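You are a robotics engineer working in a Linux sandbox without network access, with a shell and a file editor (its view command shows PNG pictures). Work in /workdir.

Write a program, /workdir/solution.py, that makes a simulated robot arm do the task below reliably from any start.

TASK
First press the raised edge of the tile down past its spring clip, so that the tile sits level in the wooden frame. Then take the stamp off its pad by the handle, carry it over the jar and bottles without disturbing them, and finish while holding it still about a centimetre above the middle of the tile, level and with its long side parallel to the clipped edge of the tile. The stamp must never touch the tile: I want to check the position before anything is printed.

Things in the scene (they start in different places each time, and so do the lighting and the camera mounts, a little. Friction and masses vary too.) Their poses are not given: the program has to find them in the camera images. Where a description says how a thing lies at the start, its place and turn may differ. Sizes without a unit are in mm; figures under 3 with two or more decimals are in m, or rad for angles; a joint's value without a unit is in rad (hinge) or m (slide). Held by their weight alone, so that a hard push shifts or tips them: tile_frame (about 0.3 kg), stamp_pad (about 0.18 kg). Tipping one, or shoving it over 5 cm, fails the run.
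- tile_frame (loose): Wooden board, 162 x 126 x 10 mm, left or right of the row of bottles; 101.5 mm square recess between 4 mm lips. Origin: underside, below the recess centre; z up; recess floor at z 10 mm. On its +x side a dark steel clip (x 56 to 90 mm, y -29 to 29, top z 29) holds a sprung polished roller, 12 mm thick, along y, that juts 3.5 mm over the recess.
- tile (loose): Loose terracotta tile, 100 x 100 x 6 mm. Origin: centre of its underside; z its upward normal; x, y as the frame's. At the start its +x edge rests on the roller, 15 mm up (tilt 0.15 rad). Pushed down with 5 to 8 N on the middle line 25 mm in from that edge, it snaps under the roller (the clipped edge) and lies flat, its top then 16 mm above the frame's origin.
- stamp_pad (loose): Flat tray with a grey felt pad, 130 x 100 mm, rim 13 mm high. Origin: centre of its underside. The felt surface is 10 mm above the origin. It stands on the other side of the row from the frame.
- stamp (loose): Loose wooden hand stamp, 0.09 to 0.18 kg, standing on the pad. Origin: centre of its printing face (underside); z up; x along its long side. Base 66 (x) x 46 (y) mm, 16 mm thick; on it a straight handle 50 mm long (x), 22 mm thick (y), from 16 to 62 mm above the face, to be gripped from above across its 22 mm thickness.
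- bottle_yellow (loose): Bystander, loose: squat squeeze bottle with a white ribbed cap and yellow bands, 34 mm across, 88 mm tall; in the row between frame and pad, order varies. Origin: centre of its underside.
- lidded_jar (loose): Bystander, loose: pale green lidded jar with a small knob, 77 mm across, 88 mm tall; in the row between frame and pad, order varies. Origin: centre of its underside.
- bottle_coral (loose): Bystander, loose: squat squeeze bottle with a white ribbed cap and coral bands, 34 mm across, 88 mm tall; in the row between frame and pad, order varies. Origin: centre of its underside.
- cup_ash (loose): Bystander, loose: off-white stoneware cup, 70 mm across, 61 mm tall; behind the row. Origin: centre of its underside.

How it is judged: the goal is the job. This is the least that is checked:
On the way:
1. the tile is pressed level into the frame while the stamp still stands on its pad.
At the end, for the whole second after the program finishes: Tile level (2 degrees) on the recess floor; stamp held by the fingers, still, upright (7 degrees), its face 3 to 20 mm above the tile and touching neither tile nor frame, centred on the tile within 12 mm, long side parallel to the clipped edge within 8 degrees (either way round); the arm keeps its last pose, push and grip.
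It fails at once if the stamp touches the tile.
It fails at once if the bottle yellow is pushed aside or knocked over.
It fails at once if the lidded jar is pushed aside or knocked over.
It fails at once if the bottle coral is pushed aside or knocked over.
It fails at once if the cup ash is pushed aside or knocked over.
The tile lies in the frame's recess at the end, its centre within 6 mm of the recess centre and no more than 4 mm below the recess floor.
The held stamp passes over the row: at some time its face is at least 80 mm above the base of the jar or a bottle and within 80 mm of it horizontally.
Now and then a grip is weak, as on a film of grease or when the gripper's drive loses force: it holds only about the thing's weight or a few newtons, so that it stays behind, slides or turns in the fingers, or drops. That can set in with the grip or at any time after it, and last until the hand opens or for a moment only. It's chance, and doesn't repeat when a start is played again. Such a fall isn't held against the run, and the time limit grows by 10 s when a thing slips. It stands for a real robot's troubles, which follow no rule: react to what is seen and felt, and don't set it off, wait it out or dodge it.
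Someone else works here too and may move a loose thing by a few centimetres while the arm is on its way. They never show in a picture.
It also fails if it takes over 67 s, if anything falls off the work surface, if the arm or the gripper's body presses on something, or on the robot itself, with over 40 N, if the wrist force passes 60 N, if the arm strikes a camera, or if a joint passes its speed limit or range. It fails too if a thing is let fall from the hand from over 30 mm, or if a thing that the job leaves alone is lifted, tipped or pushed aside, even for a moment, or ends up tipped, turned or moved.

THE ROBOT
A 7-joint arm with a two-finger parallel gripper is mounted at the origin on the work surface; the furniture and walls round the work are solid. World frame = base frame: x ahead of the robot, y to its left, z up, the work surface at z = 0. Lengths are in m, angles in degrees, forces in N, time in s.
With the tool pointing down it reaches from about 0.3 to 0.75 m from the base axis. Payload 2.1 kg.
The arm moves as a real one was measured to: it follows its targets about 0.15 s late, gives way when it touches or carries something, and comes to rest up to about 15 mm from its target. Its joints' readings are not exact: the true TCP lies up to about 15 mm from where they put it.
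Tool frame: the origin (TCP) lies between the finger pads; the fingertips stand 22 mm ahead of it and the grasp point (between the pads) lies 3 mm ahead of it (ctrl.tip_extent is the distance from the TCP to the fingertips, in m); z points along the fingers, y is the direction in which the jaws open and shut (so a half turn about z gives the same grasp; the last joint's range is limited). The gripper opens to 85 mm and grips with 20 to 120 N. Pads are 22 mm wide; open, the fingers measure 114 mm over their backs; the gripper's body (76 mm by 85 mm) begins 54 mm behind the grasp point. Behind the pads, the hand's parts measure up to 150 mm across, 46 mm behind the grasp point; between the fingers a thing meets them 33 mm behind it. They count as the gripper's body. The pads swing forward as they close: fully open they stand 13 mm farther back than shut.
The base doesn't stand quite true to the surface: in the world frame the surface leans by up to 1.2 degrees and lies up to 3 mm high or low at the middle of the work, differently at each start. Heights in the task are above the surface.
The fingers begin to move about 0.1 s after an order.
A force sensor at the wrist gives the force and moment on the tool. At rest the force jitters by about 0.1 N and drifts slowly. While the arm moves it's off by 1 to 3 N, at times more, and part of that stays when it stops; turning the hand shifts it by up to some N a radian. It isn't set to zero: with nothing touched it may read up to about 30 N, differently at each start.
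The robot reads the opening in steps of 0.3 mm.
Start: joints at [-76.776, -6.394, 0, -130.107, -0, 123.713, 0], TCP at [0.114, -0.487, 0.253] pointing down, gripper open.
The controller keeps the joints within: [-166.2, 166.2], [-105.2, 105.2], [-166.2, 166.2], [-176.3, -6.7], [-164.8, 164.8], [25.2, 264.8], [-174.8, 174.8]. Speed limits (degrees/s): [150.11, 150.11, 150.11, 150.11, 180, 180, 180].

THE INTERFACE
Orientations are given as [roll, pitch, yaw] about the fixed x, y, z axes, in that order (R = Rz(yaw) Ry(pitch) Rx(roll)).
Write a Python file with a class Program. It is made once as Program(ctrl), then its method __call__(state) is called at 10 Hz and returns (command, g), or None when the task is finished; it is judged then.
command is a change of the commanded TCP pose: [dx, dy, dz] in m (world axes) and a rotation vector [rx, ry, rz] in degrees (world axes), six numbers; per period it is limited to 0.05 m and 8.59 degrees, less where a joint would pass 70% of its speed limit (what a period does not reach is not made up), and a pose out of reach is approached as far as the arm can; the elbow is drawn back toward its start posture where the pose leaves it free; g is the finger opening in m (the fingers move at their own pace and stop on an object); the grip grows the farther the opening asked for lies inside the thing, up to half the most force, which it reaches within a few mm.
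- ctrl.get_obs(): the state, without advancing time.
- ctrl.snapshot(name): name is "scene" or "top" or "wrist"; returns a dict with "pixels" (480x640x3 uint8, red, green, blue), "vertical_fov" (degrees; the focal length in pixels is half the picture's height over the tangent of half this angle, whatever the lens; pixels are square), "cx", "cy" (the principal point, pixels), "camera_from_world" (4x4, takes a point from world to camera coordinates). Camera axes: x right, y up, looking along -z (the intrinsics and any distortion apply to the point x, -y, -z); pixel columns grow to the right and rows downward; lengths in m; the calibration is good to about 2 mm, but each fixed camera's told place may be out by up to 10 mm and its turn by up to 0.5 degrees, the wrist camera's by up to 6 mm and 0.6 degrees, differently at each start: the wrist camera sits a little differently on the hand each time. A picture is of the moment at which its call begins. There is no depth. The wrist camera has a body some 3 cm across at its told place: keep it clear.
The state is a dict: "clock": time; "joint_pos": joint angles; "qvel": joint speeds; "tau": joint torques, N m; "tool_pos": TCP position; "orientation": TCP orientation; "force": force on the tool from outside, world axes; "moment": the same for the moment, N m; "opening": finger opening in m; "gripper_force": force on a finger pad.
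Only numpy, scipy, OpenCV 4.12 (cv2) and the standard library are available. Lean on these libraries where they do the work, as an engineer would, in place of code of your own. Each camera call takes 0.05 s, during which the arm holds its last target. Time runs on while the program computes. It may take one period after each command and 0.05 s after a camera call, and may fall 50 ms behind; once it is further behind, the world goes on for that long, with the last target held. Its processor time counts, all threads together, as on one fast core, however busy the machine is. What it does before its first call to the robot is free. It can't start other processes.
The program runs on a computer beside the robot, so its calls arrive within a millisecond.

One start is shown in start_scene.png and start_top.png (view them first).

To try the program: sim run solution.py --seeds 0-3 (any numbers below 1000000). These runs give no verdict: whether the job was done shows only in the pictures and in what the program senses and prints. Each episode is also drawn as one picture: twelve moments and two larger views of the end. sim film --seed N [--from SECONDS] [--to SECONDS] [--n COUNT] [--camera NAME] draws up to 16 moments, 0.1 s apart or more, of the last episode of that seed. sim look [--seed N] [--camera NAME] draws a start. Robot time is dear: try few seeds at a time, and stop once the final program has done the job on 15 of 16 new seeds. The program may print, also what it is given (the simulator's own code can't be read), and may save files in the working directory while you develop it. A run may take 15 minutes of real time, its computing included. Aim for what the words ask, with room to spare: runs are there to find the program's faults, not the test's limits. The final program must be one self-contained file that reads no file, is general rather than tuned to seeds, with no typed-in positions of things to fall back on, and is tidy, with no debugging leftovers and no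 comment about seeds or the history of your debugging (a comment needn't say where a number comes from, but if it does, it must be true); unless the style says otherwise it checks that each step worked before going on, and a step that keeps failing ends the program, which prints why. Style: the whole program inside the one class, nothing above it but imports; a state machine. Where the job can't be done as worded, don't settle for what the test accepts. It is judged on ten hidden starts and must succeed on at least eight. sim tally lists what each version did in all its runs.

View /workdir/start_scene.png

View /workdir/start_top.png

```bash
cd /workdir; ls -la; sim --help; sim run --help; sim look --help; sim film --help; nproc; python3 -c "import cv2,scipy,numpy;print(cv2.__version__,scipy.__version__,numpy.__version__)"
```

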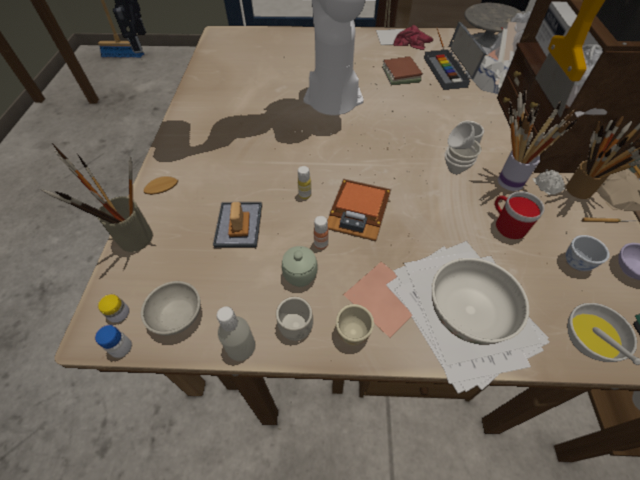

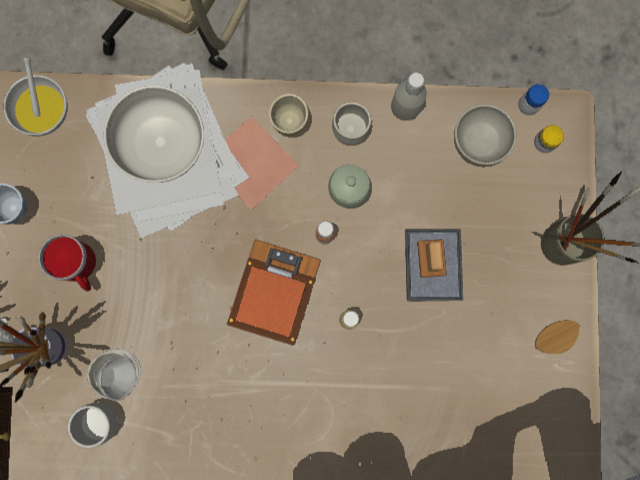

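```text
total 824
drwxr-xr-x  3 agent agent   4096 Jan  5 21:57 .
drwxr-xr-x 23 root  root    4096 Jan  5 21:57 ..
drwxr-xr-x  2 agent agent   4096 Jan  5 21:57 pics
-rw-r--r--  1 agent agent 368649 Jan  1  1970 start_scene.png
-rw-r--r--  1 agent agent 457080 Jan  1  1970 start_top.png
usage: sim [-h] {run,look,film,tally} ...

positional arguments:
  {run,look,film,tally}

options:
  -h, --help            show this help message and exit
usage: sim run [-h] [--seeds SEEDS] [--film] program

positional arguments:
  program

options:
  -h, --help     show this help message and exit
  --seeds SEEDS
  --film
usage: sim look [-h] [--seed SEED] [--camera CAMERA]

options:
  -h, --help       show this help message and exit
  --seed SEED
  --camera CAMERA
usage: sim film [-h] [--seed SEED] [--from START] [--to STOP] [--n N]
                [--camera CAMERA]

options:
  -h, --help       show this help message and exit
  --seed SEED
  --from START
  --to STOP
  --n N
  --camera CAMERA
4
4.12.0 1.16.1 2.3.5
```

```bash
cd /workdir; for s in 1 2 3; do time sim look --seed $s; done; sim look --seed 1 --camera wrist; ls -la . pics
```

```text
picture: /workdir/pics/look_1.png
picture: /workdir/pics/look_2.png
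picture: /workdir/pics/look_3.png
picture: /workdir/pics/look_4.png
.:
total 824
drwxr-xr-x  3 agent agent   4096 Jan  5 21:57 .
drwxr-xr-x 23 root  root    4096 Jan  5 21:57 ..
drwxr-xr-x  2 agent agent   4096 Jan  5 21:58 pics
-rw-r--r--  1 agent agent 368649 Jan  1  1970 start_scene.png
-rw-r--r--  1 agent agent 457080 Jan  1  1970 start_top.png

pics:
total 1528
drwxr-xr-x 2 agent agent   4096 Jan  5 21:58 .
drwxr-xr-x 3 agent agent   4096 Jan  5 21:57 ..
-rw-r--r-- 1 agent agent 370638 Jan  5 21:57 look_1.png
-rw-r--r-- 1 agent agent 375095 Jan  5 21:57 look_2.png
-rw-r--r-- 1 agent agent 374583 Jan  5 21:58 look_3.png
-rw-r--r-- 1 agent agent 428038 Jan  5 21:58 look_4.png

real	0m4.895s
user	0m0.025s
sys	0m0.003s

real	0m2.987s
user	0m0.027s
sys	0m0.000s

real	0m2.935s
user	0m0.025s
sys	0m0.000s
```

```bash
cd /workdir; for s in 1 2 3 4 5 6; do sim look --seed $s --camera top; done; python3 -c "
import cv2,numpy as np
I=[cv2.imread(f'pics/look_{i}.png') for i in range(1,11)]
cv2.imwrite('m1.png',np.vstack([np.hstack(I[0:2]),np.hstack(I[2:4])]))
cv2.imwrite('m2.png',np.vstack([np.hstack(I[4:7]),np.hstack(I[7:10])]))"
```

View /workdir/m1.png

View /workdir/m2.png

```text
picture: /workdir/pics/look_5.png
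picture: /workdir/pics/look_6.png
picture: /workdir/pics/look_7.png
picture: /workdir/pics/look_8.png
picture: /workdir/pics/look_9.png
picture: /workdir/pics/look_10.png
```

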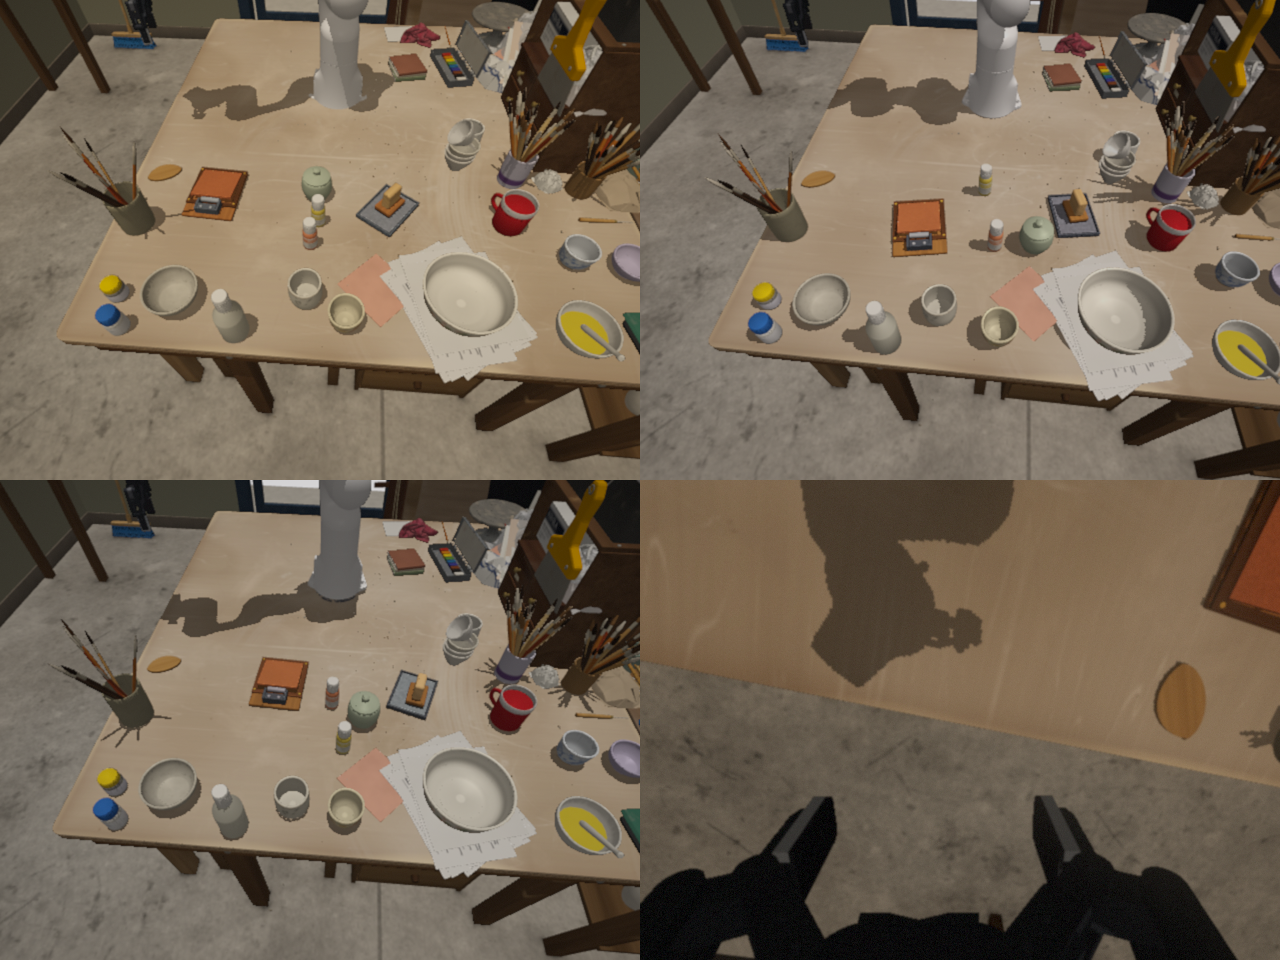

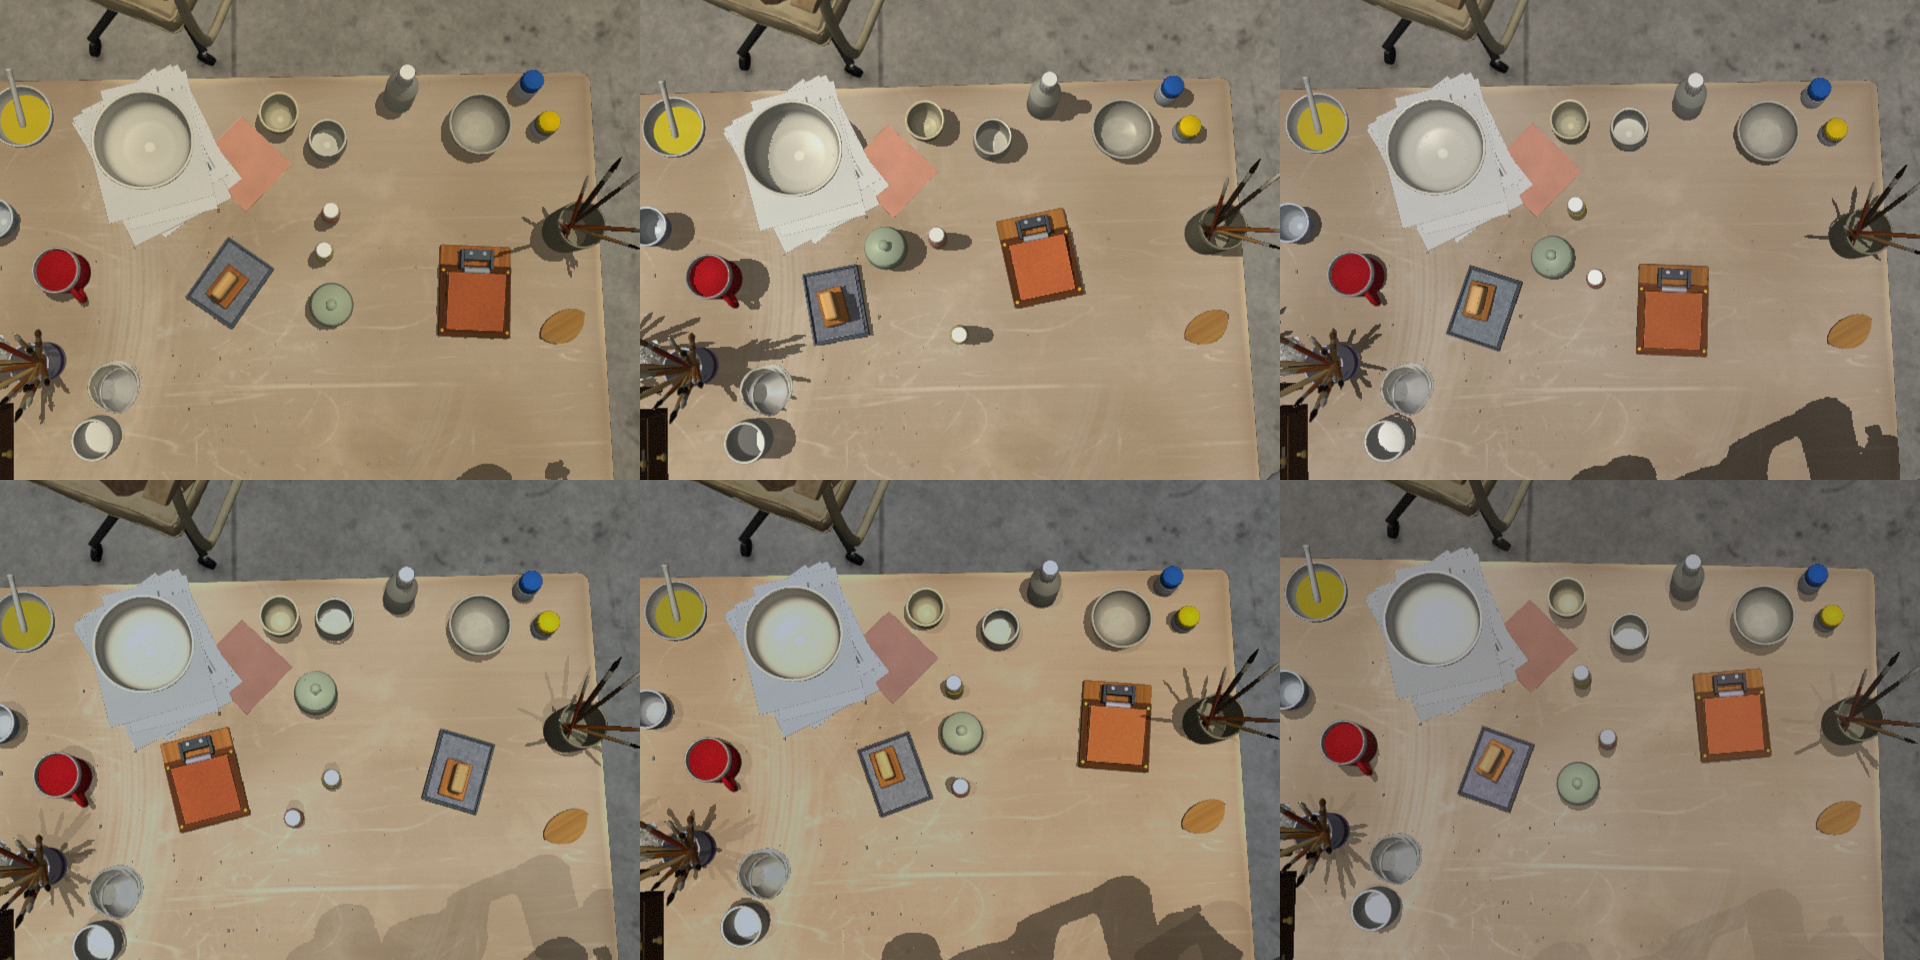

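```bash
cd /workdir; mkdir -p d; cat > probe0.py <<'E'
import numpy as np, pickle, time
class Program:
    def __init__(s,c):
        s.c=c
    def __call__(s,st):
        np.set_printoptions(precision=4,suppress=True)
        D={n:s.c.snapshot(n) for n in ('top','scene','wrist')}
        D['state']=st
        print(st, s.c.tip_extent, [a for a in dir(s.c) if a[0]!='_'])
        for n in ('top','scene','wrist'):
            print(n,{k:v for k,v in D[n].items() if k not in('pixels','camera_from_world')}); print(np.linalg.inv(D[n]['camera_from_world']))
        pickle.dump(D,open('d/start_%d.pkl'%(int(D['top']['pixels'].sum())%100000),'wb'))
        return None
E
time sim run probe0.py --seeds 0-1; ls d pics
```

```text
seed 0: ran (1.45 s)
  peaks (forces smoothed over 0.04 s; joint_speed as a share of its limit): {'wrist_N': 0.04, 'joint_speed': 0.0}
  printed:
    {'clock': 0.0, 'joint_pos': array([ -76.7765,   -6.0642,    0.0003, -130.065 ,    0.    ,  123.7218,
              0.0003]), 'qvel': array([-0.0603, -0.0139, -0.0383, -0.0384,  0.019 ,  0.0728,  0.0549]), 'tau': array([ -0.1067, -27.8882,  -0.1637,  23.6867,   0.664 ,   2.5949,
            -0.044 ]), 'tool_pos': array([ 0.1143, -0.4866,  0.2508]), 'orientation': array([180.    ,   0.279 , -76.7765]), 'force': array([ 2.5691,  4.8361, -8.0939]), 'moment': array([ 0.1615, -0.0058,  0.0459]), 'gripper_force': 0.0, 'opening': 0.085428} 0.022 ['PlanningError', 'get_obs', 'snapshot', 'tip_extent']
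    top {'vertical_fov': 35.22039212877264, 'cx': 325.4638456273029, 'cy': 235.16682652377008}
    [[-0.0002  0.9912 -0.1326  0.4019]
     [-1.     -0.0014 -0.0093 -0.0114]
     [-0.0094  0.1326  0.9911  1.3527]
     [ 0.      0.      0.      1.    ]]
    scene {'vertical_fov': 64.23619409375036, 'cx': 323.0798515611722, 'cy': 235.83984365095455}
    [[-0.0659 -0.7844  0.6167  1.0679]
     [ 0.9978 -0.0532  0.0389  0.0059]
     [ 0.0023  0.618   0.7862  0.7229]
     [ 0.      0.      0.      1.    ]]
    wrist {'vertical_fov': 69.66327880585249, 'cx': 316.8733825523685, 'cy': 240.86247681591323}
    [[ 0.9736 -0.2162 -0.0736  0.1007]
     [ 0.2284  0.9221  0.3125 -0.4037]
     [ 0.0003 -0.321   0.9471  0.3716]
     [ 0.      0.      0.      1.    ]]
seed 1: ran (1.45 s)
  peaks (forces smoothed over 0.04 s; joint_speed as a share of its limit): {'wrist_N': 0.08, 'joint_speed': 0.0}
  printed:
    {'clock': 0.0, 'joint_pos': array([ -76.7765,   -6.065 ,    0.    , -130.0653,    0.    ,  123.722 ,
             -0.0001]), 'qvel': array([-0.05  ,  0.042 ,  0.0723,  0.0582,  0.0344,  0.0369, -0.0504]), 'tau': array([  0.4093, -28.041 ,   0.4175,  23.6741,   0.7132,   2.5965,
            -0.0449]), 'tool_pos': array([ 0.1143, -0.4866,  0.2508]), 'orientation': array([-180.    ,    0.2784,  -76.7764]), 'force': array([ 0.6921, -4.6829, -2.0891]), 'moment': array([ 0.0127, -0.014 ,  0.0187]), 'gripper_force': 0.0, 'opening': 0.085428} 0.022 ['PlanningError', 'get_obs', 'snapshot', 'tip_extent']
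    top {'vertical_fov': 35.22039212877264, 'cx': 325.4638456273029, 'cy': 235.16682652377008}
    [[-0.019   0.9955 -0.0924  0.4185]
     [-0.9998 -0.0186  0.0051 -0.0041]
     [ 0.0034  0.0924  0.9957  1.3446]
     [ 0.      0.      0.      1.    ]]
    scene {'vertical_fov': 64.23619409375036, 'cx': 323.0798515611722, 'cy': 235.83984365095455}
    [[-0.0769 -0.7971  0.5989  1.0974]
     [ 0.997  -0.0638  0.043   0.0342]
     [ 0.004   0.6005  0.7996  0.71  ]
     [ 0.      0.      0.      1.    ]]
    wrist {'vertical_fov': 69.66327880585249, 'cx': 316.8733825523685, 'cy': 240.86247681591323}
    [[ 0.9736 -0.2162 -0.0736  0.1007]
     [ 0.2284  0.9221  0.3125 -0.4037]
     [ 0.0003 -0.321   0.9471  0.3716]
     [ 0.      0.      0.      1.    ]]
2 run
d:
start_11732.pkl
start_4461.pkl

pics:
look_1.png
look_10.png
look_2.png
look_3.png
look_4.png
look_5.png
look_6.png
look_7.png
look_8.png
look_9.png

real	0m4.952s
user	0m0.020s
sys	0m0.008s
```

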